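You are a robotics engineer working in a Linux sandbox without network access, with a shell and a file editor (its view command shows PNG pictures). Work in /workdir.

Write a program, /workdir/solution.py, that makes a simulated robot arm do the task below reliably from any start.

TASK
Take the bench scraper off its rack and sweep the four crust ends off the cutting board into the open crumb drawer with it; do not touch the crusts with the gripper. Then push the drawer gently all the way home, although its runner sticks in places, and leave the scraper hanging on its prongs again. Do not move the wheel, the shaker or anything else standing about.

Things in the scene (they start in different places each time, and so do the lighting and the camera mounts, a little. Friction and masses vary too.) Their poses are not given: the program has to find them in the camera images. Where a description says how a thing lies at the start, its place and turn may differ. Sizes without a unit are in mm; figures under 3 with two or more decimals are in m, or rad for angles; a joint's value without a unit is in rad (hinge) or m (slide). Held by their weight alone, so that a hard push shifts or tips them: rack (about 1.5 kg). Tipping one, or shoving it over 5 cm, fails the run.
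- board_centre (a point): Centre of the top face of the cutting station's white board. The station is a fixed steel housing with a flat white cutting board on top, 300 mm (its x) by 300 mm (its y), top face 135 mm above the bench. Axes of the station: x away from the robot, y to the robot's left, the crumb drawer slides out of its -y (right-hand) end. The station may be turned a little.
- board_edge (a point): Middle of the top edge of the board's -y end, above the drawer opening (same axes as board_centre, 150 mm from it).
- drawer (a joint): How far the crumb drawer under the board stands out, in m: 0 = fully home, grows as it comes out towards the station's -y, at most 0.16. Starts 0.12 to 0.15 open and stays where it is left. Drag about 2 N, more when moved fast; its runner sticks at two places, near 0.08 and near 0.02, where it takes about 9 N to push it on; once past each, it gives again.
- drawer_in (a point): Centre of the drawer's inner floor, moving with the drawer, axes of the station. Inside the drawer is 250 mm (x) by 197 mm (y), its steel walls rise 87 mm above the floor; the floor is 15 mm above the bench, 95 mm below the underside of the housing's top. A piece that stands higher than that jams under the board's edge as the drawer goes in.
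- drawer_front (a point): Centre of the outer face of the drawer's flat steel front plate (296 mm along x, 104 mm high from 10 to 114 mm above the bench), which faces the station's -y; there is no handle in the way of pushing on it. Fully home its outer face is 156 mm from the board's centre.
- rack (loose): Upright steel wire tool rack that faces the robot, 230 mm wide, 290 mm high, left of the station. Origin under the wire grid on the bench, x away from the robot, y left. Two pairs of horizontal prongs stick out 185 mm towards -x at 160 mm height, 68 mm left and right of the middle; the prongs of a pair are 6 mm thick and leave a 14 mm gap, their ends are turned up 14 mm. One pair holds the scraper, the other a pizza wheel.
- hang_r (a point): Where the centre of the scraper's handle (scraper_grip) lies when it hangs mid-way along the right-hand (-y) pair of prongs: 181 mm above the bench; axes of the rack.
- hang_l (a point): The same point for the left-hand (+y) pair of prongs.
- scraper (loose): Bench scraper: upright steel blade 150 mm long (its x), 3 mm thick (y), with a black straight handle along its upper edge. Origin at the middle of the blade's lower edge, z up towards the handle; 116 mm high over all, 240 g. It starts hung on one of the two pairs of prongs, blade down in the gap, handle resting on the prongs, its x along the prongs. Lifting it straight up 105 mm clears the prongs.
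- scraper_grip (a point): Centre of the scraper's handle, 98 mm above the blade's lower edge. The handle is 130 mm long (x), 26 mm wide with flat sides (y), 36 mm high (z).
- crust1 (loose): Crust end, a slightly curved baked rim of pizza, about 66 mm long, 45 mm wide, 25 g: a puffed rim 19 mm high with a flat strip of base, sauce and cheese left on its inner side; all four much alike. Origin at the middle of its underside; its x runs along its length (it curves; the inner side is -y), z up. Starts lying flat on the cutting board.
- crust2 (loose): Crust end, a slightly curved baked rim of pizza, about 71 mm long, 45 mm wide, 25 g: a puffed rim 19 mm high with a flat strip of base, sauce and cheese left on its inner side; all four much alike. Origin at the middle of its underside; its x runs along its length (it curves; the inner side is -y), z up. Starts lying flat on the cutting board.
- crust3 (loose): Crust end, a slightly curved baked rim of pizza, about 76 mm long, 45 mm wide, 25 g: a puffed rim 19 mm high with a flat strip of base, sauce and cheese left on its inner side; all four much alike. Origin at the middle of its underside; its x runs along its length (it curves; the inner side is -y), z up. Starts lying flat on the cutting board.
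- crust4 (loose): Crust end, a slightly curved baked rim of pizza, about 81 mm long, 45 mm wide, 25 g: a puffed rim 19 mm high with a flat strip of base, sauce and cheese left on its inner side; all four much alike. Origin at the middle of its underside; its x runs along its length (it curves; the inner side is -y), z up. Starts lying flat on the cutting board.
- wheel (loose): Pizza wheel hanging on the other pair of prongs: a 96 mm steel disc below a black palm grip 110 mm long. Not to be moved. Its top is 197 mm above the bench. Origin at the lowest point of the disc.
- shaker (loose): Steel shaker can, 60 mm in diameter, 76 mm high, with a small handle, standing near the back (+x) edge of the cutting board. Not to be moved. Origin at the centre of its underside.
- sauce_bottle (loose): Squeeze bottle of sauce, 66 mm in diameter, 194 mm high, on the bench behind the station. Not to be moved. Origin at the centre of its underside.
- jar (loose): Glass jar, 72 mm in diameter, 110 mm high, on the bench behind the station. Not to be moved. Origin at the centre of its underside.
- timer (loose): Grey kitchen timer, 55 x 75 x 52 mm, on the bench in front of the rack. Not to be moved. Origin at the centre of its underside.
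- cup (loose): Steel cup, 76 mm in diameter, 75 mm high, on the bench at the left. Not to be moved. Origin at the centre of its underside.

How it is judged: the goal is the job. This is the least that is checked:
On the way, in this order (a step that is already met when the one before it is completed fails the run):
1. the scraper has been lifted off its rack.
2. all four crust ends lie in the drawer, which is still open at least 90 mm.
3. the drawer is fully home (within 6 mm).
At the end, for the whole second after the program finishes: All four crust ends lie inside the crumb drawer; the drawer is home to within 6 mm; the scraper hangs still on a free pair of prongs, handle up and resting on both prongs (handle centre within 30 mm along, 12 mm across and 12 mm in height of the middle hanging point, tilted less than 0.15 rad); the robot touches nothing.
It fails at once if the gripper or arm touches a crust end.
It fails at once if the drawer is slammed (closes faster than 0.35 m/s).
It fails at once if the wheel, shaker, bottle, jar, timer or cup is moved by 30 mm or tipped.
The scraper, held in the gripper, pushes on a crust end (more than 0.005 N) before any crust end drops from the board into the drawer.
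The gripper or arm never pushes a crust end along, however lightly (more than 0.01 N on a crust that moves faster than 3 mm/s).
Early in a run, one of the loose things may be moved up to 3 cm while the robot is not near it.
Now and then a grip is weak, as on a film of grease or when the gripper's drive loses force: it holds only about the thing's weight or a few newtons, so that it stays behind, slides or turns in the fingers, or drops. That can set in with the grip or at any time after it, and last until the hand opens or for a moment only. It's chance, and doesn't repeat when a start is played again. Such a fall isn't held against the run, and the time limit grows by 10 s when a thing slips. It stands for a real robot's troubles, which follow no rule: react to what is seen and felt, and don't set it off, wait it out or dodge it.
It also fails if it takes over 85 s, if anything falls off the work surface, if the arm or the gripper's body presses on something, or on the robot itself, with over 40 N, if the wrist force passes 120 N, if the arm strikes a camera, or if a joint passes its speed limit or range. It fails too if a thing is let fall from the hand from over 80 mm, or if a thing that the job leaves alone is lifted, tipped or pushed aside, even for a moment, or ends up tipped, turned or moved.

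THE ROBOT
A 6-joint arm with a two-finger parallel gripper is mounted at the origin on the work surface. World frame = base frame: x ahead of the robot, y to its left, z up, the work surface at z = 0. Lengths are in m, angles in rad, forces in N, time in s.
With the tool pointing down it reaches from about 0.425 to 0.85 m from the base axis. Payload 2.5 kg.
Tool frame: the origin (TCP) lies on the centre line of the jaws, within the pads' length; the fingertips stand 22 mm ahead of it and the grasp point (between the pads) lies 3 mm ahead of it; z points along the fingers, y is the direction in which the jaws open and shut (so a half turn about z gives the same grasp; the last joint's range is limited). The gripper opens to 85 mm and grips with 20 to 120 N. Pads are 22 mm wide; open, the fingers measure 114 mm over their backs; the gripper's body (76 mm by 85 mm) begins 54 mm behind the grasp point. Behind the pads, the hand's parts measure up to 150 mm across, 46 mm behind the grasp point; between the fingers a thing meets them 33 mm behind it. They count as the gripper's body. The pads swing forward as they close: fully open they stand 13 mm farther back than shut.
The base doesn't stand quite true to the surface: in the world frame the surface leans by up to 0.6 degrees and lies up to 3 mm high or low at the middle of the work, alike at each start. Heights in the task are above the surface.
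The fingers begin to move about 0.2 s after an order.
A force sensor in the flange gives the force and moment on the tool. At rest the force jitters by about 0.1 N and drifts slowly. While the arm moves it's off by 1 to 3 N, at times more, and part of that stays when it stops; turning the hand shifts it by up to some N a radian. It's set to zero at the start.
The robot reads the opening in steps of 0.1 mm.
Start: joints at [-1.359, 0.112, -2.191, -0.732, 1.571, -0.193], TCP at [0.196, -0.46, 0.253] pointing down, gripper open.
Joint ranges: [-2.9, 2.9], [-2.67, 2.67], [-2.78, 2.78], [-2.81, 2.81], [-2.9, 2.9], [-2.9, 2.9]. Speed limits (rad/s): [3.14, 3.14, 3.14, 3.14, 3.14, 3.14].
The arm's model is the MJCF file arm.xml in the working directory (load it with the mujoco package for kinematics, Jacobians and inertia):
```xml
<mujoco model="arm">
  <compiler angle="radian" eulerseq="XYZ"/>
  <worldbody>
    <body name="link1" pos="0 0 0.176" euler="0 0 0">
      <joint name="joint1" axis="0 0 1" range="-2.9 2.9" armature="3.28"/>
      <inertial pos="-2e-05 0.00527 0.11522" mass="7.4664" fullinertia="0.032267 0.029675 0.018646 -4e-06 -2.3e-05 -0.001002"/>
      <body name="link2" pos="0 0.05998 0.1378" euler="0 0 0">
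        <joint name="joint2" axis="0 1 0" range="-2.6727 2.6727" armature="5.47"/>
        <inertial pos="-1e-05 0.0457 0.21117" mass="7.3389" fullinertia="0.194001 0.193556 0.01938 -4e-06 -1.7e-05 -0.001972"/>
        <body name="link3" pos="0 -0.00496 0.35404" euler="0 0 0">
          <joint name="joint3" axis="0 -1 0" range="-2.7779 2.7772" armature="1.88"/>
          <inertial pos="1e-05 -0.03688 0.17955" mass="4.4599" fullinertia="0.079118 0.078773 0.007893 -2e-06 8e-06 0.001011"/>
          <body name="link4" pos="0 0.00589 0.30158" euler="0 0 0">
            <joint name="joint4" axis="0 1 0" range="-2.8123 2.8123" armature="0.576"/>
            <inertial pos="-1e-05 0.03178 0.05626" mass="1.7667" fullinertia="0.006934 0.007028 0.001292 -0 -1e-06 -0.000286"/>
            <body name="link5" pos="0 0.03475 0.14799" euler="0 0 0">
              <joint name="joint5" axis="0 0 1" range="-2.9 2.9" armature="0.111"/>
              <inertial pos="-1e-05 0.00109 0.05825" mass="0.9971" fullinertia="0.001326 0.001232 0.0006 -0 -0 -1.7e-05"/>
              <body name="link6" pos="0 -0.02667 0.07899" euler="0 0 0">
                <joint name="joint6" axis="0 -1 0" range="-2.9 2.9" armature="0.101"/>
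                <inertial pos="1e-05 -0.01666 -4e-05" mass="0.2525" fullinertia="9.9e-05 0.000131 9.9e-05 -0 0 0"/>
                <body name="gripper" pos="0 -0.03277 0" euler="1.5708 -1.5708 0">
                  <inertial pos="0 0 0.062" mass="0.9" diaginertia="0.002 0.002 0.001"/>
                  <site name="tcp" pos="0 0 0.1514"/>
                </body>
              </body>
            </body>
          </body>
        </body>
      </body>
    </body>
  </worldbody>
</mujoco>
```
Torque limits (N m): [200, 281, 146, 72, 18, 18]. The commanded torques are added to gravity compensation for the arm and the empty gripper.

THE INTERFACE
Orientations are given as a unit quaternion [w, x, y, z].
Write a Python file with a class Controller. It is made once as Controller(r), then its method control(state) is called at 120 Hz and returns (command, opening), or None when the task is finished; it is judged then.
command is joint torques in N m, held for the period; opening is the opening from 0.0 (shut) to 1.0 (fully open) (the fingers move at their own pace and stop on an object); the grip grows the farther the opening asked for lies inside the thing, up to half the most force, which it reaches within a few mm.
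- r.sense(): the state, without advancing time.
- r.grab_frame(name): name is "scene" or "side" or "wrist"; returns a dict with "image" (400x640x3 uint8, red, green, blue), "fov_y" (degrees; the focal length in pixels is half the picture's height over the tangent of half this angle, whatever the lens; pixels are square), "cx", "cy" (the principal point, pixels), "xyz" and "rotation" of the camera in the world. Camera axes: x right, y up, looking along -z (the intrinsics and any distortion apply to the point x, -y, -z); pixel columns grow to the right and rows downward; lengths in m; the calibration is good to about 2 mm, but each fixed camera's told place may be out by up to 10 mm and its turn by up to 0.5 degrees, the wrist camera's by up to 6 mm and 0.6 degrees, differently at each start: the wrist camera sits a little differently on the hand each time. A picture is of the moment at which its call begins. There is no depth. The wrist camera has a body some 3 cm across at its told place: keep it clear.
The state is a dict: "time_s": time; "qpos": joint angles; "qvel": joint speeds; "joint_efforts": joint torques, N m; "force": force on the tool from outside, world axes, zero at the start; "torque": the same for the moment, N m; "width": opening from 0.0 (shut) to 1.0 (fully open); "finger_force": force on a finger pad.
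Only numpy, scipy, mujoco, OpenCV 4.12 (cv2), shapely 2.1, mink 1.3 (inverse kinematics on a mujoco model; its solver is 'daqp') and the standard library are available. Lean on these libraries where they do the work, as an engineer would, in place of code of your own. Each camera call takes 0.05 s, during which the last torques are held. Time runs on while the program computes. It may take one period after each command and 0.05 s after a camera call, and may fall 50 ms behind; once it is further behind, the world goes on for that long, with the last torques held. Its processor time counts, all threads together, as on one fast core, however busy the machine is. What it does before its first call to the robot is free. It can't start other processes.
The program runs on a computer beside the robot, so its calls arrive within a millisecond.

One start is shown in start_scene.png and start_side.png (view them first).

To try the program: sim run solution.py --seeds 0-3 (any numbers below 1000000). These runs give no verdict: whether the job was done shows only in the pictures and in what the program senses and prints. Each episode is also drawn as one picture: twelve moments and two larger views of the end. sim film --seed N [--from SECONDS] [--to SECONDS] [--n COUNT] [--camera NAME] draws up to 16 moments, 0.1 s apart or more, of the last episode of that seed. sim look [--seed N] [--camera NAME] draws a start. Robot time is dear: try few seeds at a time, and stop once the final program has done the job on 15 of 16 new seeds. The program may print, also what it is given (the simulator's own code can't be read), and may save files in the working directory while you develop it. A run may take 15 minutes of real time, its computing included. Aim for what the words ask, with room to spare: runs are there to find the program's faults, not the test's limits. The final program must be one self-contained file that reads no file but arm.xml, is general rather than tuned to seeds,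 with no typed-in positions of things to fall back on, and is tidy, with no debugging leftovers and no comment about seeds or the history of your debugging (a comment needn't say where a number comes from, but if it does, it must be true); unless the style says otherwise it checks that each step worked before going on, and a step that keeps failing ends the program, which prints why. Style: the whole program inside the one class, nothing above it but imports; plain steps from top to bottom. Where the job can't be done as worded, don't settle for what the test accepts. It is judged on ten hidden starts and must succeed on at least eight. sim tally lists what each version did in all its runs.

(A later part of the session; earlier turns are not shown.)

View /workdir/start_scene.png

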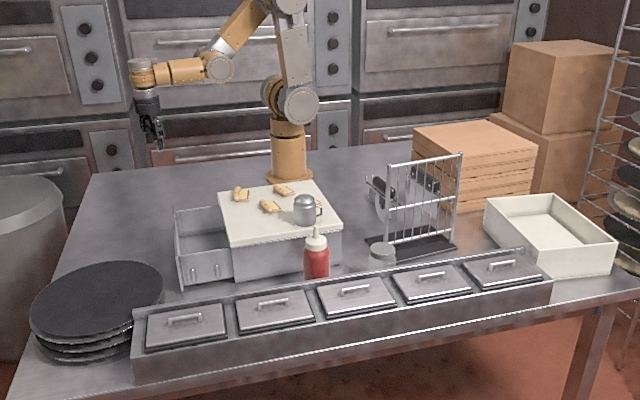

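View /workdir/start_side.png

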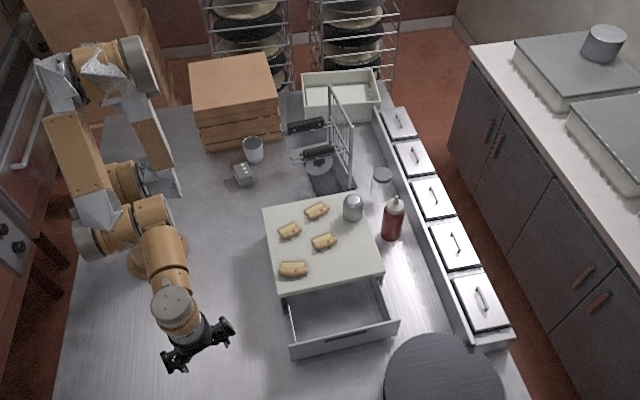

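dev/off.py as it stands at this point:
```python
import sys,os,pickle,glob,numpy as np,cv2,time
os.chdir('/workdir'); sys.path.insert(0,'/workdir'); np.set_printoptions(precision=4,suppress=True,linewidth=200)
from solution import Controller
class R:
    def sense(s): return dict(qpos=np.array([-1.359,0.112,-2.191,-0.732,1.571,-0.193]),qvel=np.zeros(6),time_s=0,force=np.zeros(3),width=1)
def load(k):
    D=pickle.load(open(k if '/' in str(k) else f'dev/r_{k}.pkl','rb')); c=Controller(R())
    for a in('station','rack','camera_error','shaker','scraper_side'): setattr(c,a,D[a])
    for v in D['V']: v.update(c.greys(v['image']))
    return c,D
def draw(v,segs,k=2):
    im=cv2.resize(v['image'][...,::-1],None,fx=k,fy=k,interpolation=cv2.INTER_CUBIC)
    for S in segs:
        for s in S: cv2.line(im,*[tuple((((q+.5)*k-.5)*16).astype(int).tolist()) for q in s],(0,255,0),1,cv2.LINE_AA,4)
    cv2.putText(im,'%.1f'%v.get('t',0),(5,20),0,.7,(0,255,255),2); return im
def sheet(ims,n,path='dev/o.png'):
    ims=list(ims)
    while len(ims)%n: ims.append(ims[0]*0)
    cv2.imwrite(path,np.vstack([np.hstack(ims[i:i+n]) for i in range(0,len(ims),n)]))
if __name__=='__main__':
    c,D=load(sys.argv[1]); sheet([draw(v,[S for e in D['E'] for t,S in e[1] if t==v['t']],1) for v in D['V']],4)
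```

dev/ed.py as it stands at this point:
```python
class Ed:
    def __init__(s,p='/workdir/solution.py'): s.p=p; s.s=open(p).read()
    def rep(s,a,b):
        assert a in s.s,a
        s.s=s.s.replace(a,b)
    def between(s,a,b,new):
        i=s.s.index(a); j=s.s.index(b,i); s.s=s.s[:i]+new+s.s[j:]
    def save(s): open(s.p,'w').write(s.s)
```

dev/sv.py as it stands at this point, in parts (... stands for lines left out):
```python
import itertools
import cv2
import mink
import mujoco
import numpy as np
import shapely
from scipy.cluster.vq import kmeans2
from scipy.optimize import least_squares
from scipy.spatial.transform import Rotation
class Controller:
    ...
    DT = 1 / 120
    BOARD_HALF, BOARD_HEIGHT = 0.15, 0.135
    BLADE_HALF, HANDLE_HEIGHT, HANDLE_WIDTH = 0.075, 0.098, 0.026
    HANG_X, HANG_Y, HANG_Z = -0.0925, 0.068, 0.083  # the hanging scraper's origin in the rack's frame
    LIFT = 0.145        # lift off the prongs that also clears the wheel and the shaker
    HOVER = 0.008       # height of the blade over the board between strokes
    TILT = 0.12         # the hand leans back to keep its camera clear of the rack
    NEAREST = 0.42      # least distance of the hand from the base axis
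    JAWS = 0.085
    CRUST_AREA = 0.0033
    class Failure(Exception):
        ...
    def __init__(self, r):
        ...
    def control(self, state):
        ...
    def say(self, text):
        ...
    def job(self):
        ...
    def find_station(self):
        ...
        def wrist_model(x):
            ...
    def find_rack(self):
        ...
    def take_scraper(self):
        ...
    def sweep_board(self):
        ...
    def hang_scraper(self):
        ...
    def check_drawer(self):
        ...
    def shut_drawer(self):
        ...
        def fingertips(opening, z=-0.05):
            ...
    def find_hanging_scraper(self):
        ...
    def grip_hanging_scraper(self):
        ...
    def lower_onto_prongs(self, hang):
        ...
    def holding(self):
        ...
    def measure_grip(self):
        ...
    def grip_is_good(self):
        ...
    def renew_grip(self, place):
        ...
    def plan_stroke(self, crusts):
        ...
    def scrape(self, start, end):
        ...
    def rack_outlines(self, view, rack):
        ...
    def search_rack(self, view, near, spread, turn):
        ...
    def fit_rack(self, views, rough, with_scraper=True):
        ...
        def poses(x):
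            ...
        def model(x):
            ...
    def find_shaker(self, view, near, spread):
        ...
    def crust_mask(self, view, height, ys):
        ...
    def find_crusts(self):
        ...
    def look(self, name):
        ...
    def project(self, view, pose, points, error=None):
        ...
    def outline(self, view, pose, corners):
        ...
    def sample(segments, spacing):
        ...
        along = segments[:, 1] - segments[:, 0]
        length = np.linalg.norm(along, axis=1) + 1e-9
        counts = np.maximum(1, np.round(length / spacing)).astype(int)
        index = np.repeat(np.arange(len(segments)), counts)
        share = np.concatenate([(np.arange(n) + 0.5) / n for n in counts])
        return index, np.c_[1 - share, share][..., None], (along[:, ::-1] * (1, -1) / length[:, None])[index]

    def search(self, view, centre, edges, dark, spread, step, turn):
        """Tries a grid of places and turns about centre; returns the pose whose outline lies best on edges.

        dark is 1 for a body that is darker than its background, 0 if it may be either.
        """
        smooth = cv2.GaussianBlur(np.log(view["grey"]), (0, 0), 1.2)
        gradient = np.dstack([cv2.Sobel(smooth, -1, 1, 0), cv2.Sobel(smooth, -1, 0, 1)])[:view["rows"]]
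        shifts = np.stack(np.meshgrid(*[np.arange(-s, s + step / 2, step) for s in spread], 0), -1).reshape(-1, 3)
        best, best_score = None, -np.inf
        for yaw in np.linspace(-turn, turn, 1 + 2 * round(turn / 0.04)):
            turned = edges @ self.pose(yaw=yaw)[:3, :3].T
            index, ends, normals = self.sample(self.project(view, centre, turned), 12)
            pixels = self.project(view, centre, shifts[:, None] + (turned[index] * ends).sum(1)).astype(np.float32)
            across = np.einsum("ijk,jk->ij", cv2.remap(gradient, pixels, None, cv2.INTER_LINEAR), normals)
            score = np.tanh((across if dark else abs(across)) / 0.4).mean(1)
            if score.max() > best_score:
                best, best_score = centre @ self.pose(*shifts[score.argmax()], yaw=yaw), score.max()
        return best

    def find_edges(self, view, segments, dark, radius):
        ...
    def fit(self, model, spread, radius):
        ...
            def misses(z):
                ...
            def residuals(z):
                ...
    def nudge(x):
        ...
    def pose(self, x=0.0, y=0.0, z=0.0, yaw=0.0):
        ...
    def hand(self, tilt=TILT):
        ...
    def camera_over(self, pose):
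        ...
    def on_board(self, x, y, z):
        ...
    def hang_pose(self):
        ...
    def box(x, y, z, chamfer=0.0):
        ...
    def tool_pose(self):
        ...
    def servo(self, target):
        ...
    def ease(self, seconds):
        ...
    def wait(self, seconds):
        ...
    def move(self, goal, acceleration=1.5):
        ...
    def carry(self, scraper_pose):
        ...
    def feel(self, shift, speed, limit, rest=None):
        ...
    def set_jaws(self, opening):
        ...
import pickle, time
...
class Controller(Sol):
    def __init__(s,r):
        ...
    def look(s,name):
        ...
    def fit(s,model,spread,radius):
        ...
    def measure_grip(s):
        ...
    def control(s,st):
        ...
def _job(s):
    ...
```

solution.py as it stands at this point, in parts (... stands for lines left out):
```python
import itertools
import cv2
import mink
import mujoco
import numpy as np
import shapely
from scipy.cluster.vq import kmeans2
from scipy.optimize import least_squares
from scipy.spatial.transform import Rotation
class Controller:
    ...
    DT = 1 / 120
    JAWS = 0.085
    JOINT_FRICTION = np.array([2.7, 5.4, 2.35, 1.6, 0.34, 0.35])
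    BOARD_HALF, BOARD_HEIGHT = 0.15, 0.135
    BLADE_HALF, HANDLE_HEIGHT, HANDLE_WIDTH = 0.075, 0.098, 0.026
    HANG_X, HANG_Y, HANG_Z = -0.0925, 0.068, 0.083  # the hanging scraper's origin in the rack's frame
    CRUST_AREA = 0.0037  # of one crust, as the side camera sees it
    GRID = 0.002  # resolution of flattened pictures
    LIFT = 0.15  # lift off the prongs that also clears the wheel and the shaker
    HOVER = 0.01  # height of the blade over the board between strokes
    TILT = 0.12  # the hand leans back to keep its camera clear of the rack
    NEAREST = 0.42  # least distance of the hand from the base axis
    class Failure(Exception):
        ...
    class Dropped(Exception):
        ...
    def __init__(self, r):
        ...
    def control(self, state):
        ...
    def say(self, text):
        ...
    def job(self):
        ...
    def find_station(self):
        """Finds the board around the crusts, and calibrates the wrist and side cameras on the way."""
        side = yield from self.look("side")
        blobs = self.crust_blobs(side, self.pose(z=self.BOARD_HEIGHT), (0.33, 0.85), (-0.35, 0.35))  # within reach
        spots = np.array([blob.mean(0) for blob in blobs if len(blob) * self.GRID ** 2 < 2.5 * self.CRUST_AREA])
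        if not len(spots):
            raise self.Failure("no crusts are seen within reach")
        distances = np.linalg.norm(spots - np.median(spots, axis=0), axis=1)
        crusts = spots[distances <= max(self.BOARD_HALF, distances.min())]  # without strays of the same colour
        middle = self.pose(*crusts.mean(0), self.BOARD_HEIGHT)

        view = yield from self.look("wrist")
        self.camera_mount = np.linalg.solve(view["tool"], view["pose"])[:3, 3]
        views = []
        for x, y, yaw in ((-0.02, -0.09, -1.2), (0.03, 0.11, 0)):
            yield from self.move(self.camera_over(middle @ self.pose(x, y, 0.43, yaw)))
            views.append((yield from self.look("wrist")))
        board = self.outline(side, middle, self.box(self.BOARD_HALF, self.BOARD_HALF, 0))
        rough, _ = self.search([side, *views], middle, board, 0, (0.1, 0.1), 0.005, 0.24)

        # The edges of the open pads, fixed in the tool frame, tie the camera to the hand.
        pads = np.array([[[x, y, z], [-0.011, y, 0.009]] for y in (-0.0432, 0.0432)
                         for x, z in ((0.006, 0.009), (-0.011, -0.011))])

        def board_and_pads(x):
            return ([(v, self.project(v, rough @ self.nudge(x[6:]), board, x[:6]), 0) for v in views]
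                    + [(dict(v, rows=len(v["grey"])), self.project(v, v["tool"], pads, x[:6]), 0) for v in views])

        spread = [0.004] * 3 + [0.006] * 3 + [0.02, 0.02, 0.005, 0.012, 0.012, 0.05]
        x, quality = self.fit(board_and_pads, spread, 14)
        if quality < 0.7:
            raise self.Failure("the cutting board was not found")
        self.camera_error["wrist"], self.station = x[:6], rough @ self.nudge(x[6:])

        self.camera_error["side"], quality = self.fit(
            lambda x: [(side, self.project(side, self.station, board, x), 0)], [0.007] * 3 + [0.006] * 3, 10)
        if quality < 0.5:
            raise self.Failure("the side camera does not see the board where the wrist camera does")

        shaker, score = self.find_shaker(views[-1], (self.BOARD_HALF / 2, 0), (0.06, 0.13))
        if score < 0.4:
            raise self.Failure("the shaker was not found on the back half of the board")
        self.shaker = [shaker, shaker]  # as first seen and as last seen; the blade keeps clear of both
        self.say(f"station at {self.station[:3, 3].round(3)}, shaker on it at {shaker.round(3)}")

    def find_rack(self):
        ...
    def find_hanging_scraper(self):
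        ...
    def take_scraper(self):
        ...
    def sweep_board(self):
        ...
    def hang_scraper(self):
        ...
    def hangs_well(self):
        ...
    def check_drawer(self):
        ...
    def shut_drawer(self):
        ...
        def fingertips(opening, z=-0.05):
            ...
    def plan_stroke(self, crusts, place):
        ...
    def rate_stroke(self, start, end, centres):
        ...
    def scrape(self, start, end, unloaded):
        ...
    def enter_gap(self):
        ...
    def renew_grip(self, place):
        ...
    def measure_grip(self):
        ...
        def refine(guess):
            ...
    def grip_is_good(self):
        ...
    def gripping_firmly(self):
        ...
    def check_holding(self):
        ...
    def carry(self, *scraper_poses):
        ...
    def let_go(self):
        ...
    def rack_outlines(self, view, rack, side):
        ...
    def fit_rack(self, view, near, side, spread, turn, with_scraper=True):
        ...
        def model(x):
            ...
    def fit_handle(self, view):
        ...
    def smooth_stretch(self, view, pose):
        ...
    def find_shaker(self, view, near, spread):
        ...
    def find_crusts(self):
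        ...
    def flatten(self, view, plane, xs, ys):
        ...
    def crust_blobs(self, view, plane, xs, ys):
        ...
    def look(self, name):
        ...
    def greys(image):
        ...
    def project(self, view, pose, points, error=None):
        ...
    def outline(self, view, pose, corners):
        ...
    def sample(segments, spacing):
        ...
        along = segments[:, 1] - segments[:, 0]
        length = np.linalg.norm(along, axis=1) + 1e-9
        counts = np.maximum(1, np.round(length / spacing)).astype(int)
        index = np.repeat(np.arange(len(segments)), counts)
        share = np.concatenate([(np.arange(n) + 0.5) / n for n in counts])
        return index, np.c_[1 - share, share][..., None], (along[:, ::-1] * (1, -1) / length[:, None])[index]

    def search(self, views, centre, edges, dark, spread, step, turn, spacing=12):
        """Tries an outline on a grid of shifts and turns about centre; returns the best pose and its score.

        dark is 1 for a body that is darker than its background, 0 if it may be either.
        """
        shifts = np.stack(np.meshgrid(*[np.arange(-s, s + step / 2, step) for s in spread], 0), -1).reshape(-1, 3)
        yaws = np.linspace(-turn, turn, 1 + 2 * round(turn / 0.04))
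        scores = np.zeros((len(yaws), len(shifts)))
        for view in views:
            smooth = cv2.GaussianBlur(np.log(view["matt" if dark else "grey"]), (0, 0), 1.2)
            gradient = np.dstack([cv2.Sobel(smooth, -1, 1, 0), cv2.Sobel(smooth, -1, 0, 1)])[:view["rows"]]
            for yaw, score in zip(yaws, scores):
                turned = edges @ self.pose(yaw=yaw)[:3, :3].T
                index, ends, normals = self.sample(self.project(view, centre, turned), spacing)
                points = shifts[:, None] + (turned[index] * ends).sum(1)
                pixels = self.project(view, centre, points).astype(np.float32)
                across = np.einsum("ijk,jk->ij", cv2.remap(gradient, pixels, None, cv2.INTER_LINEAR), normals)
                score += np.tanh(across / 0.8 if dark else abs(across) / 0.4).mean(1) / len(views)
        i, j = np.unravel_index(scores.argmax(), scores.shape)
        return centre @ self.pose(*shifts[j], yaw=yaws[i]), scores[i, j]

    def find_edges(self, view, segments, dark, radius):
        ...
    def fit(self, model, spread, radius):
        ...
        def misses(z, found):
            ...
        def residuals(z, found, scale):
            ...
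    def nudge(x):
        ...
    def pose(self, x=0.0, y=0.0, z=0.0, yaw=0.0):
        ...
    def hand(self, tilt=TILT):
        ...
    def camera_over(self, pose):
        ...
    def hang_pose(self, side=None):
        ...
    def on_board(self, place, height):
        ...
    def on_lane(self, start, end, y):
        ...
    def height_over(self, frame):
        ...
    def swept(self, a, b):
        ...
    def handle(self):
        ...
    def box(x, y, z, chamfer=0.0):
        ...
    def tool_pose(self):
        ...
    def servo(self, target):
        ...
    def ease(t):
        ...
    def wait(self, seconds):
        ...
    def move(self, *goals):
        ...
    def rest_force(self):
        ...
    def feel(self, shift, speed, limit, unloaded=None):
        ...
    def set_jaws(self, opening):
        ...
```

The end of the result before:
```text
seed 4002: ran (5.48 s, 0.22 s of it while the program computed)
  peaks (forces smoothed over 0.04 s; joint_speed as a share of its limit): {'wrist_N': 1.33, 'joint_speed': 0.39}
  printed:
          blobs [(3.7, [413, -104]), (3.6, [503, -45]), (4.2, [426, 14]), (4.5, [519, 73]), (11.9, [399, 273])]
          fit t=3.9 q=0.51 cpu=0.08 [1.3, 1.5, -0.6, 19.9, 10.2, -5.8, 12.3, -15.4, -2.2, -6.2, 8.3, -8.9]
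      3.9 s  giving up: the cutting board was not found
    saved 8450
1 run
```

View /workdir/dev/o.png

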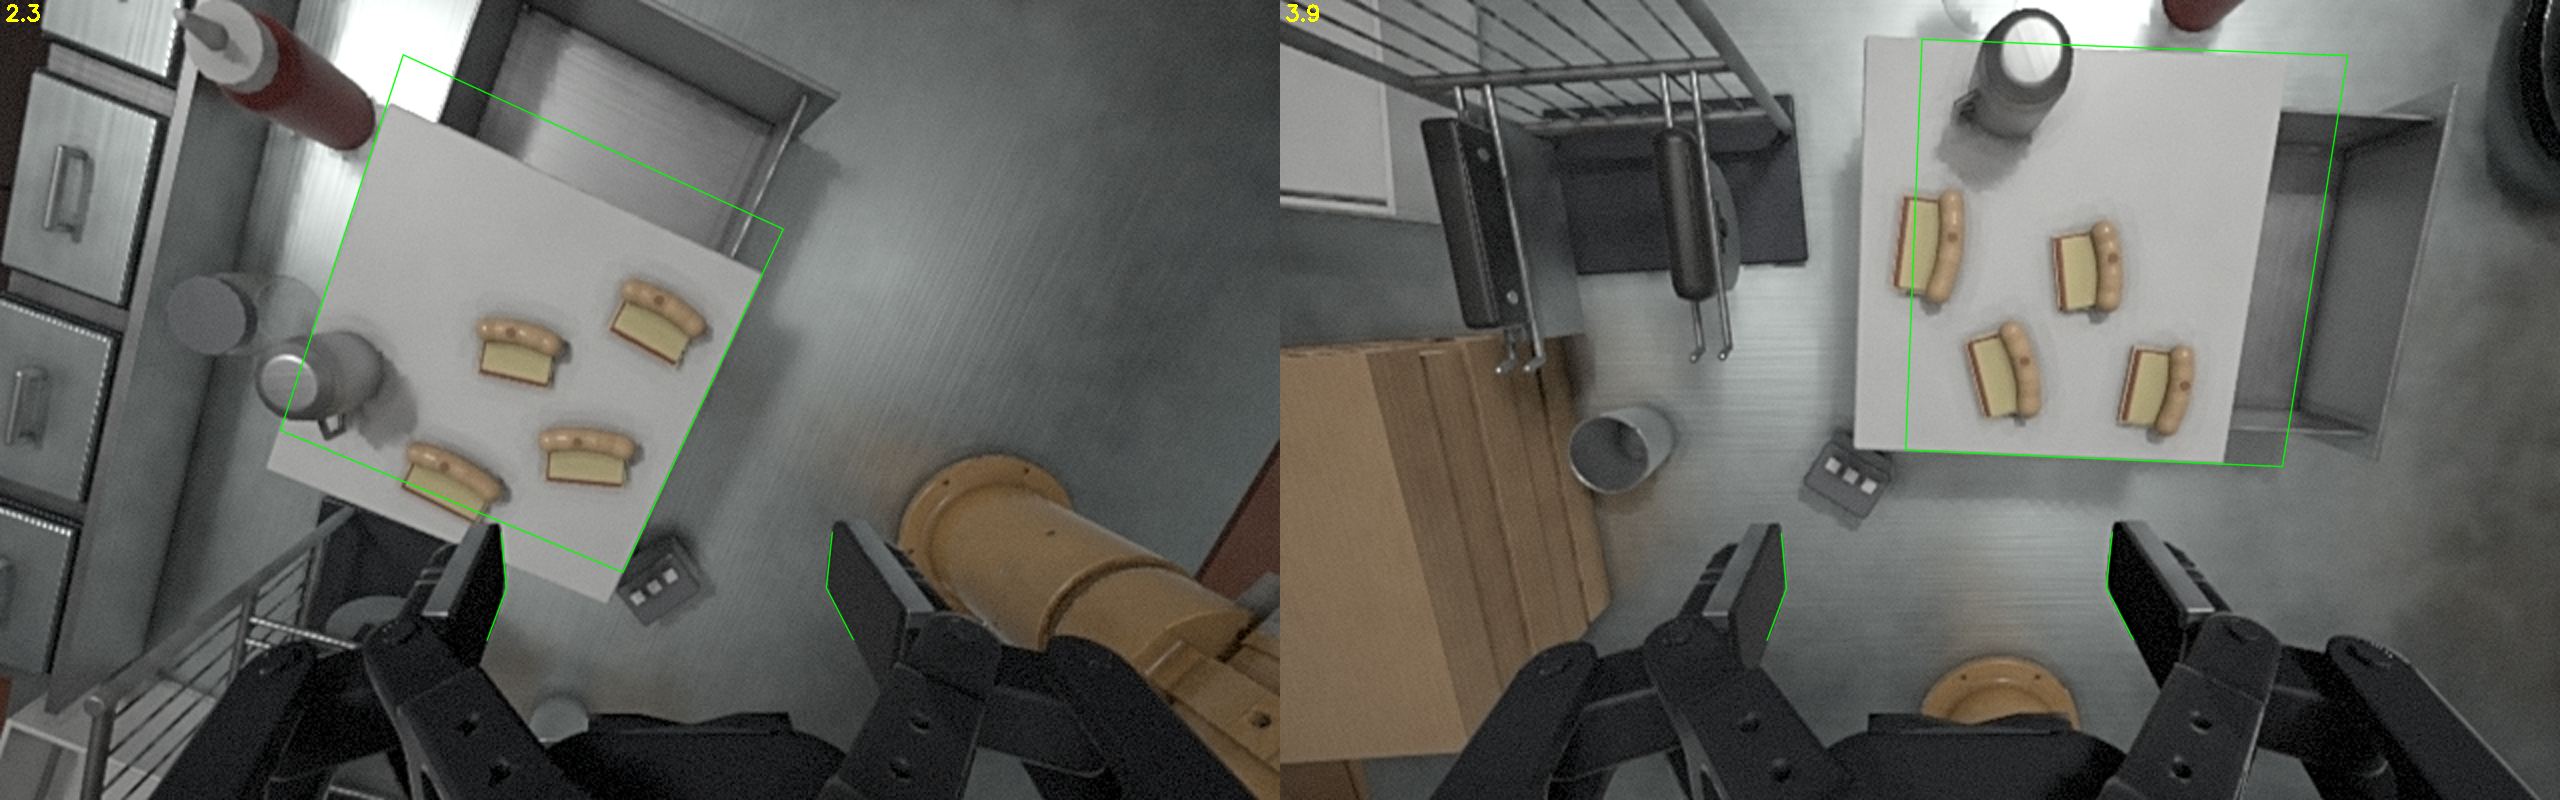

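```bash
cd /workdir; cat > dev/t29.py <<'E'
from off import *
from scipy.ndimage import maximum_filter
def maps(c,views,centre,edges,blur,k,spread=(.1,.1),step=.005,turn=.24):
    shifts=np.stack(np.meshgrid(*[np.arange(-s,s+step/2,step) for s in spread],0),-1).reshape(-1,3); yaws=np.linspace(-turn,turn,13); out=[]
    for view in views:
        sm=cv2.GaussianBlur(np.log(view['grey']),(0,0),blur); g=np.dstack([cv2.Sobel(sm,-1,1,0),cv2.Sobel(sm,-1,0,1)])[:view['rows']]; S=[]
        for yaw in yaws:
            t=edges@c.pose(yaw=yaw)[:3,:3].T; i,e,n=c.sample(c.project(view,centre,t),12); px=c.project(view,centre,shifts[:,None]+(t[i]*e).sum(1)).astype(np.float32)
            a=np.einsum('ijk,jk->ij',cv2.remap(g,px,None,cv2.INTER_LINEAR),n)
            S.append([np.tanh(abs(a)/k).mean(1),np.tanh(np.maximum(-a,.5*a)/k).mean(1),np.tanh(-a/k).mean(1)])
        out.append(np.moveaxis(np.array(S),1,0).reshape(3,13,41,41))
    return np.array(out),shifts.reshape(41,41,3)
R={}
for p in sorted(glob.glob('dev/r_*.pkl'),key=os.path.getmtime):
    c,D=load(p); V=[v for v in D['V'] if v['name']=='wrist']; side=D['V'][0]; c.camera_error={'side':np.zeros(6),'wrist':np.zeros(6)}
    b=c.crust_blobs(side,c.pose(z=.135),(.33,.85),(-.35,.35)); P=np.array([x.mean(0) for x in b if len(x)*4e-6<2.5*.0037]); k=np.linalg.norm(P-np.median(P,0),axis=1)<.15
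    mid=c.pose(*P[k].mean(0),.135); B=c.outline(side,mid,c.box(.15,.15,0))
    truth=c.station[:2,3] if c.station is not None else None
    for blur,kk in((1.2,.4),(2,.3),(3,.2)):
        M,sh=maps(c,[side,*V[1:3]],mid,B,blur,kk)
        if truth is None: truth=c.search(V[2:3],mid,B,0,(.1,.1),.003,.24)[0][:2,3]; print(p,truth)
        d=np.linalg.norm(sh[...,:2]+mid[:2,3]-truth,axis=2)
        for m in range(3):
            for dil in(1,3):
                S=maximum_filter(M[:,m],(1,1,dil,dil)).mean(0).max(0)
                R.setdefault((blur,m,dil),[]).append((S[d<.016].max()-S[d>.025].max(),d.ravel()[S.argmax()]))
for k,v in R.items(): v=np.array(v); print(k,np.sort(v[:,0])[:5].round(2),np.median(v[:,0]).round(2),(np.sort(v[:,1])[-4:]*1e3).round())
E
python dev/t29.py
```

```text
dev/r_8450.pkl [ 0.512  -0.0133]
(1.2, 0, 1) [0.01 0.04 0.05 0.06 0.07] 0.12 [ 8.  8. 10. 22.]
(1.2, 0, 3) [0.05 0.1  0.1  0.1  0.11] 0.16 [ 6.  8.  9. 10.]
(1.2, 1, 1) [0.02 0.04 0.06 0.07 0.07] 0.13 [ 7.  8.  8. 22.]
(1.2, 1, 3) [0.05 0.09 0.09 0.1  0.11] 0.16 [ 6.  8.  9. 10.]
(1.2, 2, 1) [0.02 0.03 0.04 0.04 0.05] 0.12 [ 8.  8. 13. 17.]
(1.2, 2, 3) [0.06 0.06 0.06 0.07 0.07] 0.14 [ 8. 10. 10. 11.]
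(2, 0, 1) [0.03 0.03 0.05 0.09 0.09] 0.14 [6. 6. 7. 8.]
(2, 0, 3) [0.07 0.09 0.1  0.12 0.13] 0.17 [ 6.  8.  9. 10.]
(2, 1, 1) [0.04 0.05 0.05 0.09 0.09] 0.14 [6. 6. 7. 8.]
(2, 1, 3) [0.08 0.08 0.11 0.12 0.12] 0.17 [6. 6. 8. 9.]
(2, 2, 1) [0.03 0.04 0.04 0.04 0.05] 0.15 [6. 6. 7. 8.]
(2, 2, 3) [0.04 0.06 0.07 0.08 0.08] 0.15 [6. 6. 7. 8.]
(3, 0, 1) [0.06 0.08 0.09 0.1  0.11] 0.15 [6. 7. 7. 8.]
(3, 0, 3) [0.07 0.08 0.1  0.11 0.11] 0.15 [6. 6. 6. 8.]
(3, 1, 1) [0.07 0.07 0.1  0.11 0.11] 0.16 [6. 7. 7. 8.]
(3, 1, 3) [0.06 0.09 0.12 0.12 0.12] 0.17 [6. 6. 6. 8.]
(3, 2, 1) [0.02 0.03 0.04 0.05 0.06] 0.15 [6. 6. 6. 8.]
(3, 2, 3) [0.04 0.05 0.06 0.06 0.06] 0.16 [ 8.  8.  8. 11.]
```

```bash
cd /workdir; cat > dev/t30.py <<'E'
from off import *
pads=np.array([[[x,y,z],[-0.011,y,0.009]] for y in(-0.0432,0.0432) for x,z in((0.006,0.009),(-0.011,-0.011))]); spread=[0.004]*3+[0.006]*3+[0.02,0.02,0.005,0.012,0.012,0.05]
for p in sorted(glob.glob('dev/r_*.pkl'),key=os.path.getmtime):
    c,D=load(p); V=[v for v in D['V'] if v['name']=='wrist']; side=D['V'][0]; c.camera_error={'side':np.zeros(6),'wrist':np.zeros(6)}; views=V[1:3]
    b=c.crust_blobs(side,c.pose(z=.135),(.33,.85),(-.35,.35)); P=np.array([x.mean(0) for x in b if len(x)*4e-6<2.5*.0037]); k=np.linalg.norm(P-np.median(P,0),axis=1)<.15
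    mid=c.pose(*P[k].mean(0),.135); B=c.outline(side,mid,c.box(.15,.15,0)); s=f'{p[6:-4]:6}'; t=time.process_time(); out=[]
    for v in (side,*views):
        rough,_=c.search([v],mid,B,0,(.1,.1),.004,.24)
        x,q=c.fit(lambda x:[(v,c.project(v,rough@c.nudge(x[6:]),B,x[:6]),0) for v in views]+[(dict(v,rows=400),c.project(v,v['tool'],pads,x[:6]),0) for v in views],spread,14)
        out.append((q,(rough@c.nudge(x[6:]))[:3,3]))
    ref=c.station[:3,3] if c.station is not None else max(out,key=lambda a:a[0])[1]
    print(s,*[f'| {q:.2f} {((a-ref)*1e3).round(1)}' for q,a in out],'%.2fs'%(time.process_time()-t))
E
python dev/t30.py
```

```text
29672  | 0.93 [-0.  -0.2  1.9] | 0.92 [-0.  -0.2  1.9] | 0.92 [-0.  -0.2  1.9] 0.48s
98821  | 0.91 [-0.  -0.1  1.9] | 0.91 [-0.  -0.1  2. ] | 0.91 [-0.  -0.1  2. ] 0.46s
472    | 0.90 [-0.  -0.1  1.9] | 0.90 [-0.  -0.1  1.9] | 0.89 [-0.  -0.1  1.9] 0.49s
96323  | 0.92 [-0.2 -0.1 -0. ] | 0.92 [-0.2 -0.1 -0. ] | 0.91 [-0.2 -0.1 -0. ] 0.51s
94880  | 0.92 [-0. -0. -0.] | 0.92 [-0. -0. -0.] | 0.92 [-0. -0. -0.] 0.49s
68723  | 0.87 [-0.2 -0.2 -0. ] | 0.87 [-0.2 -0.2 -0. ] | 0.87 [-0.2 -0.2 -0. ] 0.51s
4850   | 0.88 [-0.1 -0.   0.1] | 0.88 [-0.1 -0.   0.1] | 0.88 [-0.1  0.   0.1] 0.47s
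84554  | 0.86 [-0.2 -0.   0.2] | 0.58 [46.7 -2.8  1.9] | 0.86 [-0.1 -0.   0.2] 0.50s
22836  | 0.92 [-0.1  0.  -0.1] | 0.91 [-0.1  0.  -0.1] | 0.92 [-0.1  0.  -0.1] 0.46s
49897  | 0.85 [-0. -0.  0.] | 0.86 [0. 0. 0.] | 0.86 [ 0. -0.  0.] 0.47s
32731  | 0.92 [ 0. -0.  0.] | 0.44 [ 41.5 -80.6   8.6] | 0.92 [-0. -0.  0.] 0.52s
4095   | 0.88 [ 0.  0. -0.] | 0.62 [51.6 -5.2  5.5] | 0.88 [-0. -0.  0.] 0.50s
59181  | 0.86 [ 0. -0.  0.] | 0.54 [  4.2 -88.6  -1.3] | 0.86 [ 0.  0. -0.] 0.48s
31700  | 0.92 [-0. -0.  0.] | 0.92 [ 0. -0.  0.] | 0.92 [ 0. -0.  0.] 0.47s
73268  | 0.86 [-0.  0.  0.] | 0.86 [-0.  0. -0.] | 0.86 [ 0. -0.  0.] 0.46s
87768  | 0.94 [-0.  0.  0.] | 0.94 [-0. -0.  0.] | 0.94 [ 0.  0. -0.] 0.47s
44008  | 0.85 [ 0. -0.  0.] | 0.85 [-0. -0.  0.] | 0.85 [ 0.  0. -0.] 0.46s
37111  | 0.89 [-0. -0. -0.] | 0.90 [-0.  0.  0.] | 0.89 [-0. -0.  0.] 0.46s
35877  | 0.93 [-0. -0. -0.] | 0.93 [-0.  0. -0.] | 0.93 [-0. -0. -0.] 0.47s
69219  | 0.88 [ 0.  0. -0.] | 0.88 [-0. -0. -0.] | 0.88 [-0.  0.  0.] 0.49s
42953  | 0.87 [-0.  0.  0.] | 0.87 [-0. -0.  0.] | 0.87 [-0. -0.  0.] 0.49s
46702  | 0.87 [0. 0. 0.] | 0.86 [ 0. -0. -0.] | 0.87 [0. 0. 0.] 0.50s
3497   | 0.90 [ 0. -0.  0.] | 0.90 [ 0. -0.  0.] | 0.90 [-0.  0. -0.] 0.52s
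88509  | 0.89 [ 0.  0. -0.] | 0.89 [ 0. -0. -0.] | 0.89 [0. 0. 0.] 0.51s
4197   | 0.90 [-0. -0. -0.] | 0.90 [-0. -0. -0.] | 0.90 [ 0.  0. -0.] 0.53s
51038  | 0.91 [-0.  0. -0.] | 0.36 [ 36.4 -76.1  11.2] | 0.92 [ 0. -0. -0.] 0.54s
99315  | 0.85 [ 0. -0. -0.] | 0.54 [ -2.6 -57.2  -1.4] | 0.84 [ 0.  0. -0.] 0.51s
68804  | 0.93 [-0. -0. -0.] | 0.93 [-0. -0. -0.] | 0.94 [-0. -0.  0.] 0.55s
6546   | 0.90 [-0.  -0.1  0. ] | 0.91 [-0. -0.  0.] | 0.90 [-0. -0. -0.] 0.54s
1578   | 0.90 [0. 0. 0.] | 0.90 [-0.  0. -0.] | 0.90 [-0.  0. -0.] 0.54s
35080  | 0.90 [-0. -0.  0.] | 0.60 [ -3.  -41.   -1.2] | 0.90 [-0. -0.  0.] 0.51s
8450   | 0.52 [  2.9 -40.1   2.3] | 0.85 [0. 0. 0.] | 0.85 [-0. -0. -0.] 0.59s
```

```bash
cd /workdir; cat > /tmp/e.py <<'E'
import sys,re; sys.path.insert(0,'dev')
from ed import Ed
e=Ed()
e.between('''        rough, _ = self.search([side, *views]''','''        self.camera_error["side"], quality''','''
        # The edges of the open pads, fixed in the tool frame, tie the camera to the hand.
        pads = np.array([[[x, y, z], [-0.011, y, 0.009]] for y in (-0.0432, 0.0432)
                         for x, z in ((0.006, 0.009), (-0.011, -0.011))])

        def refine(rough):
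            def board_and_pads(x):
                return ([(v, self.project(v, rough @ self.nudge(x[6:]), board, x[:6]), 0) for v in views]
                        + [(dict(v, rows=len(v["grey"])), self.project(v, v["tool"], pads, x[:6]), 0) for v in views])

            x, match = self.fit(board_and_pads, [0.004] * 3 + [0.006] * 3 + [0.02, 0.02, 0.005, 0.012, 0.012, 0.05], 14)
            return match, x[:6], rough @ self.nudge(x[6:])

        guesses = [self.search(view, middle, board, 0, (0.1, 0.1), 0.004, 0.24)[0] for view in (side, *views)]
        quality, self.camera_error["wrist"], self.station = max(map(refine, guesses), key=lambda fit: fit[0])
        if quality < 0.7:
            raise self.Failure("the cutting board was not found")

''')
e.s=re.sub(r'self\.search\(\[(\w+)\],',r'self.search(\1,',e.s)
e.rep("def search(self, views,","def search(self, view,")
e.between('''        scores = np.zeros((len(yaws)''','''        i, j = np.unravel''','''        smooth = cv2.GaussianBlur(np.log(view["matt" if dark else "grey"]), (0, 0), 1.2)
        gradient = np.dstack([cv2.Sobel(smooth, -1, 1, 0), cv2.Sobel(smooth, -1, 0, 1)])[:view["rows"]]
        scores = np.zeros((len(yaws), len(shifts)))
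        for i, yaw in enumerate(yaws):
            turned = edges @ self.pose(yaw=yaw)[:3, :3].T
            index, ends, normals = self.sample(self.project(view, centre, turned), spacing)
            pixels = self.project(view, centre, shifts[:, None] + (turned[index] * ends).sum(1)).astype(np.float32)
            across = np.einsum("ijk,jk->ij", cv2.remap(gradient, pixels, None, cv2.INTER_LINEAR), normals)
            scores[i] = np.tanh(across / 0.8 if dark else abs(across) / 0.4).mean(1)
''')
e.save()
E
python /tmp/e.py; awk 'length>120' solution.py; grep -n "search(" solution.py; sed -n 97,160p solution.py
cat > dev/t31.py <<'E'
from off import *
# replay the real perception steps on the saved pictures, also with changed exposure and noise
rng=np.random.default_rng(0)
for p in sorted(glob.glob('dev/r_*.pkl'),key=os.path.getmtime):
    c0,D=load(p); s=f'{p[6:-4]:6}'; ref=None
    for gain,gam,noise in((1,1,0),(.7,1.1,2),(1.3,.9,2)):
        c=Controller(R()); it=iter(D['V']); c.say=lambda t:None
        def look(n):
            v=dict(next(it)); im=np.clip(255*gain*(v['image']/255.)**gam+rng.normal(0,noise,v['image'].shape),0,255).astype(np.uint8); v.update(image=im,**c.greys(im)); return v
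            yield
        def move(*a): yield from ()
        c.look,c.move=look,move
        try:
            list(c.find_station())
            if len(D['V'])>5: list(c.find_rack()); list(c.find_hanging_scraper())
            r=np.r_[c.station[:3,3],c.shaker[0],c.scraper[:2,3] if c.scraper is not None else(0,0),c.hang_pose()[:2,3] if c.rack is not None else (0,0)]*1e3
            if ref is None: ref=r; s+=f' side {c.scraper_side} {c0.scraper_side} shaker {c.shaker[0].round(3)}'
            else: s+=f' | {abs(r-ref).round().astype(int)}'
        except c.Failure as e: s+=f' FAIL {e}'
    print(s)
E
python dev/t31.py
```

```text
128:        guesses = [self.search(view, middle, board, 0, (0.1, 0.1), 0.004, 0.24)[0] for view in (side, *views)]
381:            rough, _ = self.search(sharp, unslipped, self.outline(view, unslipped, corners), 1,
428:        rough, _ = self.search(view, near, edges, 1, spread, 0.004, turn)
430:        rough, _ = self.search(view, rough, ends, 1, (min(spread[0], 0.04), 0.001), 0.001, 0, spacing=2)
445:        rough, _ = self.search(view, rough, edges, 1, (0.001, 0.008), 0.0005, 0, spacing=3)
467:        found, score = self.search(view, near, self.outline(view, near, can), 0, spread, 0.002, 0, spacing=4)
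541:    def search(self, view, centre, edges, dark, spread, step, turn, spacing=12):
    def find_station(self):
        """Finds the board around the crusts, and calibrates the wrist and side cameras on the way."""
        side = yield from self.look("side")
        blobs = self.crust_blobs(side, self.pose(z=self.BOARD_HEIGHT), (0.33, 0.85), (-0.35, 0.35))  # within reach
        spots = np.array([blob.mean(0) for blob in blobs if len(blob) * self.GRID ** 2 < 2.5 * self.CRUST_AREA])
        if not len(spots):
            raise self.Failure("no crusts are seen within reach")
        distances = np.linalg.norm(spots - np.median(spots, axis=0), axis=1)
        crusts = spots[distances <= max(self.BOARD_HALF, distances.min())]  # without strays of the same colour
        middle = self.pose(*crusts.mean(0), self.BOARD_HEIGHT)

        view = yield from self.look("wrist")
        self.camera_mount = np.linalg.solve(view["tool"], view["pose"])[:3, 3]
        views = []
        for x, y, yaw in ((-0.02, -0.09, -1.2), (0.03, 0.11, 0)):
            yield from self.move(self.camera_over(middle @ self.pose(x, y, 0.43, yaw)))
            views.append((yield from self.look("wrist")))
        board = self.outline(side, middle, self.box(self.BOARD_HALF, self.BOARD_HALF, 0))

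        # The edges of the open pads, fixed in the tool frame, tie the camera to the hand.
        pads = np.array([[[x, y, z], [-0.011, y, 0.009]] for y in (-0.0432, 0.0432)
                         for x, z in ((0.006, 0.009), (-0.011, -0.011))])

        def refine(rough):
            def board_and_pads(x):
                return ([(v, self.project(v, rough @ self.nudge(x[6:]), board, x[:6]), 0) for v in views]
                        + [(dict(v, rows=len(v["grey"])), self.project(v, v["tool"], pads, x[:6]), 0) for v in views])

            x, match = self.fit(board_and_pads, [0.004] * 3 + [0.006] * 3 + [0.02, 0.02, 0.005, 0.012, 0.012, 0.05], 14)
            return match, x[:6], rough @ self.nudge(x[6:])

        guesses = [self.search(view, middle, board, 0, (0.1, 0.1), 0.004, 0.24)[0] for view in (side, *views)]
        quality, self.camera_error["wrist"], self.station = max(map(refine, guesses), key=lambda fit: fit[0])
        if quality < 0.7:
            raise self.Failure("the cutting board was not found")

        self.camera_error["side"], quality = self.fit(
            lambda x: [(side, self.project(side, self.station, board, x), 0)], [0.007] * 3 + [0.006] * 3, 10)
        if quality < 0.5:
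            raise self.Failure("the side camera does not see the board where the wrist camera does")

        shaker, score = self.find_shaker(views[-1], (self.BOARD_HALF / 2, 0), (0.06, 0.13))
        if score < 0.4:
            raise self.Failure("the shaker was not found on the back half of the board")
        self.shaker = [shaker, shaker]  # as first seen and as last seen; the blade keeps clear of both
        self.say(f"station at {self.station[:3, 3].round(3)}, shaker on it at {shaker.round(3)}")

    def find_rack(self):
        """Searches the bench left of the station for the rack, and tells the scraper from the wheel."""
        left = self.station @ self.pose(0.04, 0.37, -self.BOARD_HEIGHT)
        yield from self.move(self.camera_over(left @ self.pose(z=0.52)))
        view = yield from self.look("wrist")
        rough, _ = self.fit_rack(view, left @ self.pose(-self.HANG_X), 1, (0.1, 0.12), 0.3)

        yield from self.move(self.camera_over(rough @ self.pose(self.HANG_X - 0.01, z=0.46)))
        view = yield from self.look("wrist")
        self.rack, quality = self.fit_rack(view, rough, 1, (0.04, 0.04), 0.08)
        if quality < 0.25:
            raise self.Failure("the rack was not found")
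        self.scraper_side = min((-1, 1), key=lambda side: self.smooth_stretch(view, self.hang_pose(side))[1])
        self.say(f"rack at {self.rack[:3, 3].round(3)}, scraper on the {'left' if self.scraper_side > 0 else 'right'}")

    def find_hanging_scraper(self):
        """Looks straight down on the scraper's prongs for the exact place of its handle."""
29672  side -1 -1 shaker [0.109 0.002] | [ 0  0  0  0  0  2 14  2 15] | [0 0 0 0 0 0 2 0 2]
98821  side 1 1 shaker [0.109 0.018] | [0 0 0 0 0 0 0 1 0] | [0 0 0 0 0 0 3 0 1]
472    side 1 1 shaker [0.109 0.01 ] | [0 0 0 2 0 1 0 0 0] | [0 0 0 0 0 0 0 0 0]
96323  side -1 -1 shaker [0.115 0.09 ] | [0 0 0 0 0 0 0 0 0] | [0 0 0 0 0 0 0 0 0]
94880  side 1 1 shaker [0.107 0.052] | [0 0 0 0 0 0 0 0 0] | [0 0 0 0 4 0 0 0 0]
68723  side 1 1 shaker [0.109 0.018] | [0 0 0 0 0 0 0 0 0] FAIL the side camera does not see the board where the wrist camera does
4850   side -1 -1 shaker [0.109 0.022] | [0 0 0 0 0 0 0 0 0] | [0 0 0 0 0 0 0 0 0]
84554  side 1 1 shaker [0.113 0.096] | [0 0 0 0 0 0 1 2 1] | [0 0 0 0 0 0 0 1 0]
22836  side 1 1 shaker [ 0.113 -0.022] | [0 0 0 0 0 0 0 0 0] | [0 0 0 0 0 0 0 0 0]
49897  side -1 -1 shaker [0.117 0.036] | [0 0 0 0 0 0 0 0 0] | [0 0 0 0 0 0 0 0 0]
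32731  side 1 1 shaker [0.109 0.02 ] | [0 0 0 0 0 0 0 0 0] | [0 0 0 0 0 0 0 0 0]
4095   side 1 1 shaker [0.113 0.076] | [0 0 0 0 0 1 1 0 0] | [0 0 0 0 0 0 0 0 0]
59181  side 1 1 shaker [ 0.109 -0.014] | [0 0 0 0 0 0 0 0 0] | [0 0 0 0 0 0 0 0 0]
31700  side 1 1 shaker [ 0.111 -0.016] | [0 0 0 0 0 0 0 0 0] | [0 0 0 0 0 0 0 0 0]
73268  side 1 1 shaker [ 0.111 -0.01 ] | [0 0 0 0 0 0 0 0 0] | [0 0 0 0 0 1 0 0 0]
87768  side -1 -1 shaker [0.107 0.098] | [0 0 0 0 0 4 0 0 0] | [0 0 0 0 0 4 0 0 0]
44008  side -1 1 shaker [ 0.115 -0.01 ] | [0 0 0 0 0 0 0 0 0] | [0 0 0 0 0 0 0 0 0]
37111  side -1 -1 shaker [ 0.111 -0.006] | [0 0 0 0 0 0 0 0 0] | [0 0 0 0 0 2 0 0 0]
35877  side 1 1 shaker [0.111 0.1  ] | [0 0 0 0 0 0 0 0 0] | [0 0 0 0 0 0 0 0 0]
69219  side -1 -1 shaker [0.115 0.028] | [0 0 0 0 0 0 0 0 0] | [0 0 0 0 0 1 0 0 0]
42953  side 1 1 shaker [0.111 0.048] | [0 0 0 0 0 0 0 0 0] | [0 0 0 0 0 0 0 0 0]
46702  side 1 1 shaker [0.115 0.086] | [0 0 0 0 0 0 0 0 0] | [0 0 0 0 2 0 0 0 0]
3497   side 1 1 shaker [0.115 0.056] | [0 0 0 0 0 0 0 0 0] | [0 0 0 0 0 1 0 0 0]
88509  side 1 1 shaker [0.109 0.06 ] | [0 0 0 0 0 0 0 0 0] | [0 0 0 0 0 0 0 0 0]
4197   side 1 1 shaker [0.111 0.048] | [0 0 0 0 0 0 0 0 0] | [0 0 0 0 0 0 0 0 0]
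51038  side 1 1 shaker [0.115 0.006] | [0 0 0 0 0 0 0 0 0] | [0 0 0 2 0 0 0 0 0]
99315  side -1 -1 shaker [0.113 0.026] | [0 0 0 0 0 2 0 0 0] | [0 0 0 0 0 2 0 0 0]
68804  side -1 -1 shaker [ 0.113 -0.002] | [0 0 0 0 0 0 0 0 0] | [0 0 0 0 0 0 0 0 0]
6546   side 1 1 shaker [0.115 0.054] | [0 0 0 0 0 0 0 0 0] | [0 0 0 0 0 0 0 0 0]
1578   side 1 1 shaker [0.113 0.038] | [0 0 0 0 0 0 0 0 0] | [0 0 0 0 0 0 0 0 0]
35080  side 1 1 shaker [0.113 0.01 ] | [0 0 0 0 0 0 0 0 0] | [0 0 0 0 0 0 0 0 0]
8450   side None None shaker [0.115 0.046] | [0 0 0 0 0 0 0 0 0] | [0 0 0 0 0 0 0 0 0]
```

```bash
cd /workdir; cat > dev/t32.py <<'E'
from off import *
rng=np.random.default_rng(0); ims=[]
def pert(v,gain,gam):
    v=dict(v); im=np.clip(255*gain*(v['image']/255.)**gam+rng.normal(0,2,v['image'].shape),0,255).astype(np.uint8); v.update(image=im,**Controller.greys(im)); return v
c,D=load(68723); v=pert(D['V'][0],1.3,.9); B=c.outline(v,c.station,c.box(.15,.15,0))
x,q=c.fit(lambda x:[(v,c.project(v,c.station,B,x),0)],[.007]*3+[.006]*3,10); print(q,x,c.camera_error['side']); ims.append(draw(v,[c.project(v,c.station,B,x)],1))
c,D=load(29672); V=[v for v in D['V'] if v['name']=='wrist']
for k in range(3):
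    v=pert(V[5],.7,1.1); r,q=c.fit_rack(v,c.rack@c.pose(0,-.002*k),-1,(.04,.04),.08); print(q,np.linalg.solve(c.rack,r)[:2,3],np.linalg.solve(c.rack,r)[1,0])
    ims.append(draw(dict(v,image=V[5]['image']),[c.project(v,r,e) for e in c.rack_outlines(v,r,-1)],1))
sheet(ims,2)
E
python dev/t32.py
```

View /workdir/dev/o.png

```text
0.48769137 [-0.0057 -0.0041  0.0065 -0.0041  0.003  -0.004 ] [-0.006  -0.0071  0.0095 -0.0009  0.0021 -0.006 ]
0.42723384 [ 0.0001 -0.    ] 0.005354010405205392
0.42674205 [0.0001 0.0001] 0.005777021593003038
0.43660444 [ 0.0001 -0.    ] 0.004683142535893957
```

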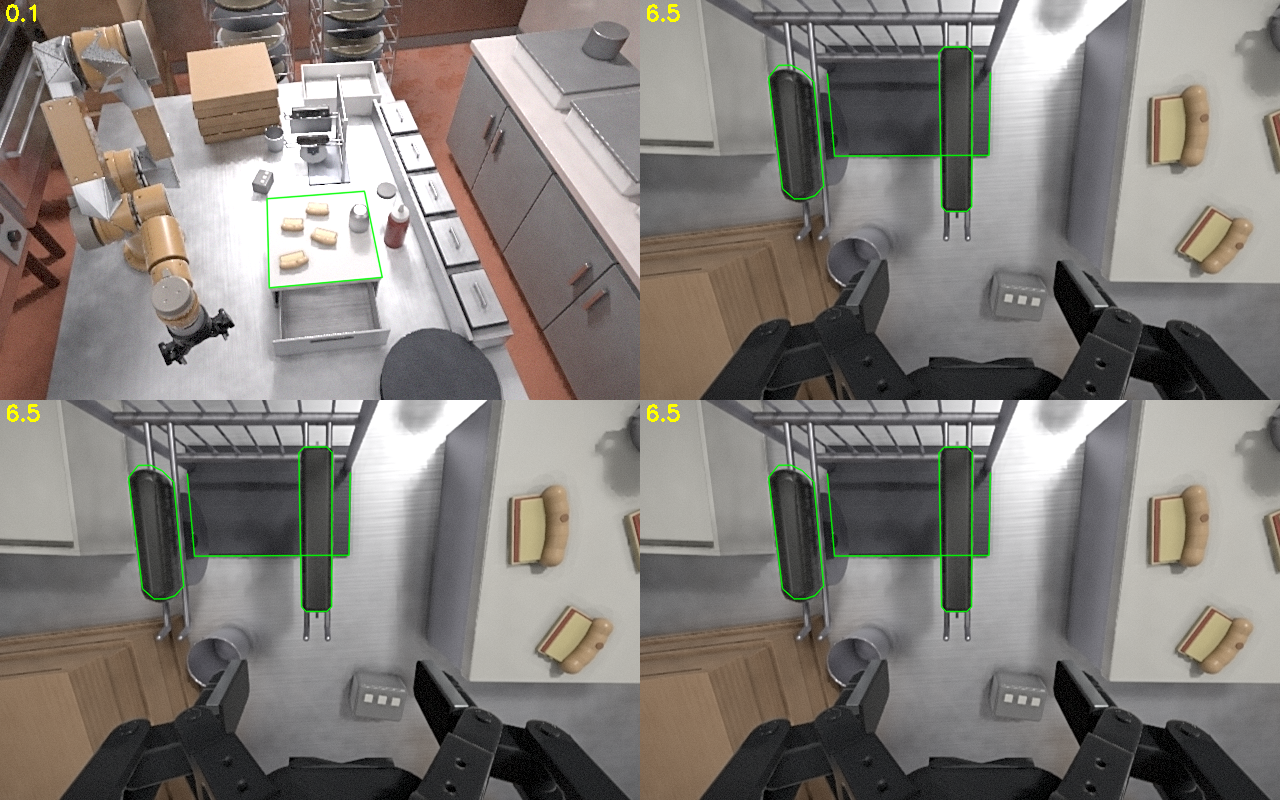

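```bash
cd /workdir; cat > dev/t33.py <<'E'
from off import *
rng=np.random.default_rng(0)
def pert(v,gain,gam):
    v=dict(v); im=np.clip(255*gain*(v['image']/255.)**gam+rng.normal(0,1.5,v['image'].shape),0,255).astype(np.uint8); v.update(image=im,**Controller.greys(im)); return v
class C2(Controller):
    def search(s,v,cen,e,d,sp,step,turn,spacing=12): return super().search(v,cen,e,d,sp,STEP if step==.004 else step,turn,spacing)
Rr={}
for p in sorted(glob.glob('dev/r_*.pkl'),key=os.path.getmtime):
    c,D=load(p); c.__class__=C2; V=[v for v in D['V'] if v['name']=='wrist']
    if len(V)<6: continue
    side=-1 if '44008' in p else c.scraper_side
    H=[v for v in V if abs(v['tool'][2,3]-.337)<.012 and v['t']>20 and v['tool'][1,3]>.1]
    for name,v,sd,sp,turn,ws in [('V3',V[3],1,(.1,.12),.3,True),('V4',V[4],1,(.04,.04),.08,True),('V5',V[5],side,(.04,.04),.08,True)]+[('H',h,side,(.04,.04),0,False) for h in H[:1]]:
        for k in range(2 if name=='V3' else 5):
            w=pert(v,rng.uniform(.7,1.25),rng.uniform(.9,1.1)); near=c.rack@c.pose(*rng.uniform(-.008,.008,2),yaw=rng.uniform(-.02,.02)*(turn>0))
            for STEP in(.004,.002):
                if name=='V3' and STEP==.002: STEP=.003
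                t=time.process_time(); r,q=c.fit_rack(w,near,sd,sp,turn,ws); t=time.process_time()-t
                d=np.linalg.solve(c.hang_pose(side),r@c.pose(c.HANG_X,.068*side,c.HANG_Z))[:2,3]
                Rr.setdefault((name,STEP),[]).append((*abs(d)*1e3,t,q))
for k,v in Rr.items(): v=np.array(v); print(k,len(v),'x',np.sort(v[:,0])[-5:].round(),'y',np.sort(v[:,1])[-8:].round(1),'t',v[:,2].mean().round(2),'q',v[:,3].min().round(2))
E
python dev/t33.py
```

```text
('V3', 0.004) 62 x [2. 2. 2. 2. 2.] y [2.3 2.3 2.8 2.8 3.7 3.8 5.1 5.1] t 0.26 q 0.34
('V3', 0.003) 62 x [2. 2. 2. 2. 2.] y [2.3 2.3 2.8 2.8 3.7 3.8 5.1 5.1] t 0.44 q 0.35
('V4', 0.004) 155 x [5. 5. 5. 5. 5.] y [3.3 3.3 3.3 5.3 5.3 5.4 5.4 5.4] t 0.05 q 0.35
('V4', 0.002) 155 x [5. 5. 5. 5. 5.] y [3.3 3.3 3.3 5.3 5.3 5.4 5.4 5.4] t 0.08 q 0.33
('V5', 0.004) 155 x [1. 1. 1. 2. 2.] y [4.2 5.5 5.6 6.4 6.4 6.4 6.4 6.4] t 0.05 q 0.3
('V5', 0.002) 155 x [1. 1. 2. 2. 2.] y [4.2 4.2 4.2 6.4 6.4 6.4 6.4 6.4] t 0.08 q 0.31
('H', 0.004) 65 x [2. 3. 3. 3. 3.] y [ 6.9  7.1  7.1 10.2 10.2 10.3 18.7 18.7] t 0.03 q 0.34
('H', 0.002) 65 x [2. 2. 3. 3. 3.] y [ 6.9  7.1  7.1 10.1 10.2 10.2 10.2 10.3] t 0.03 q 0.34
```

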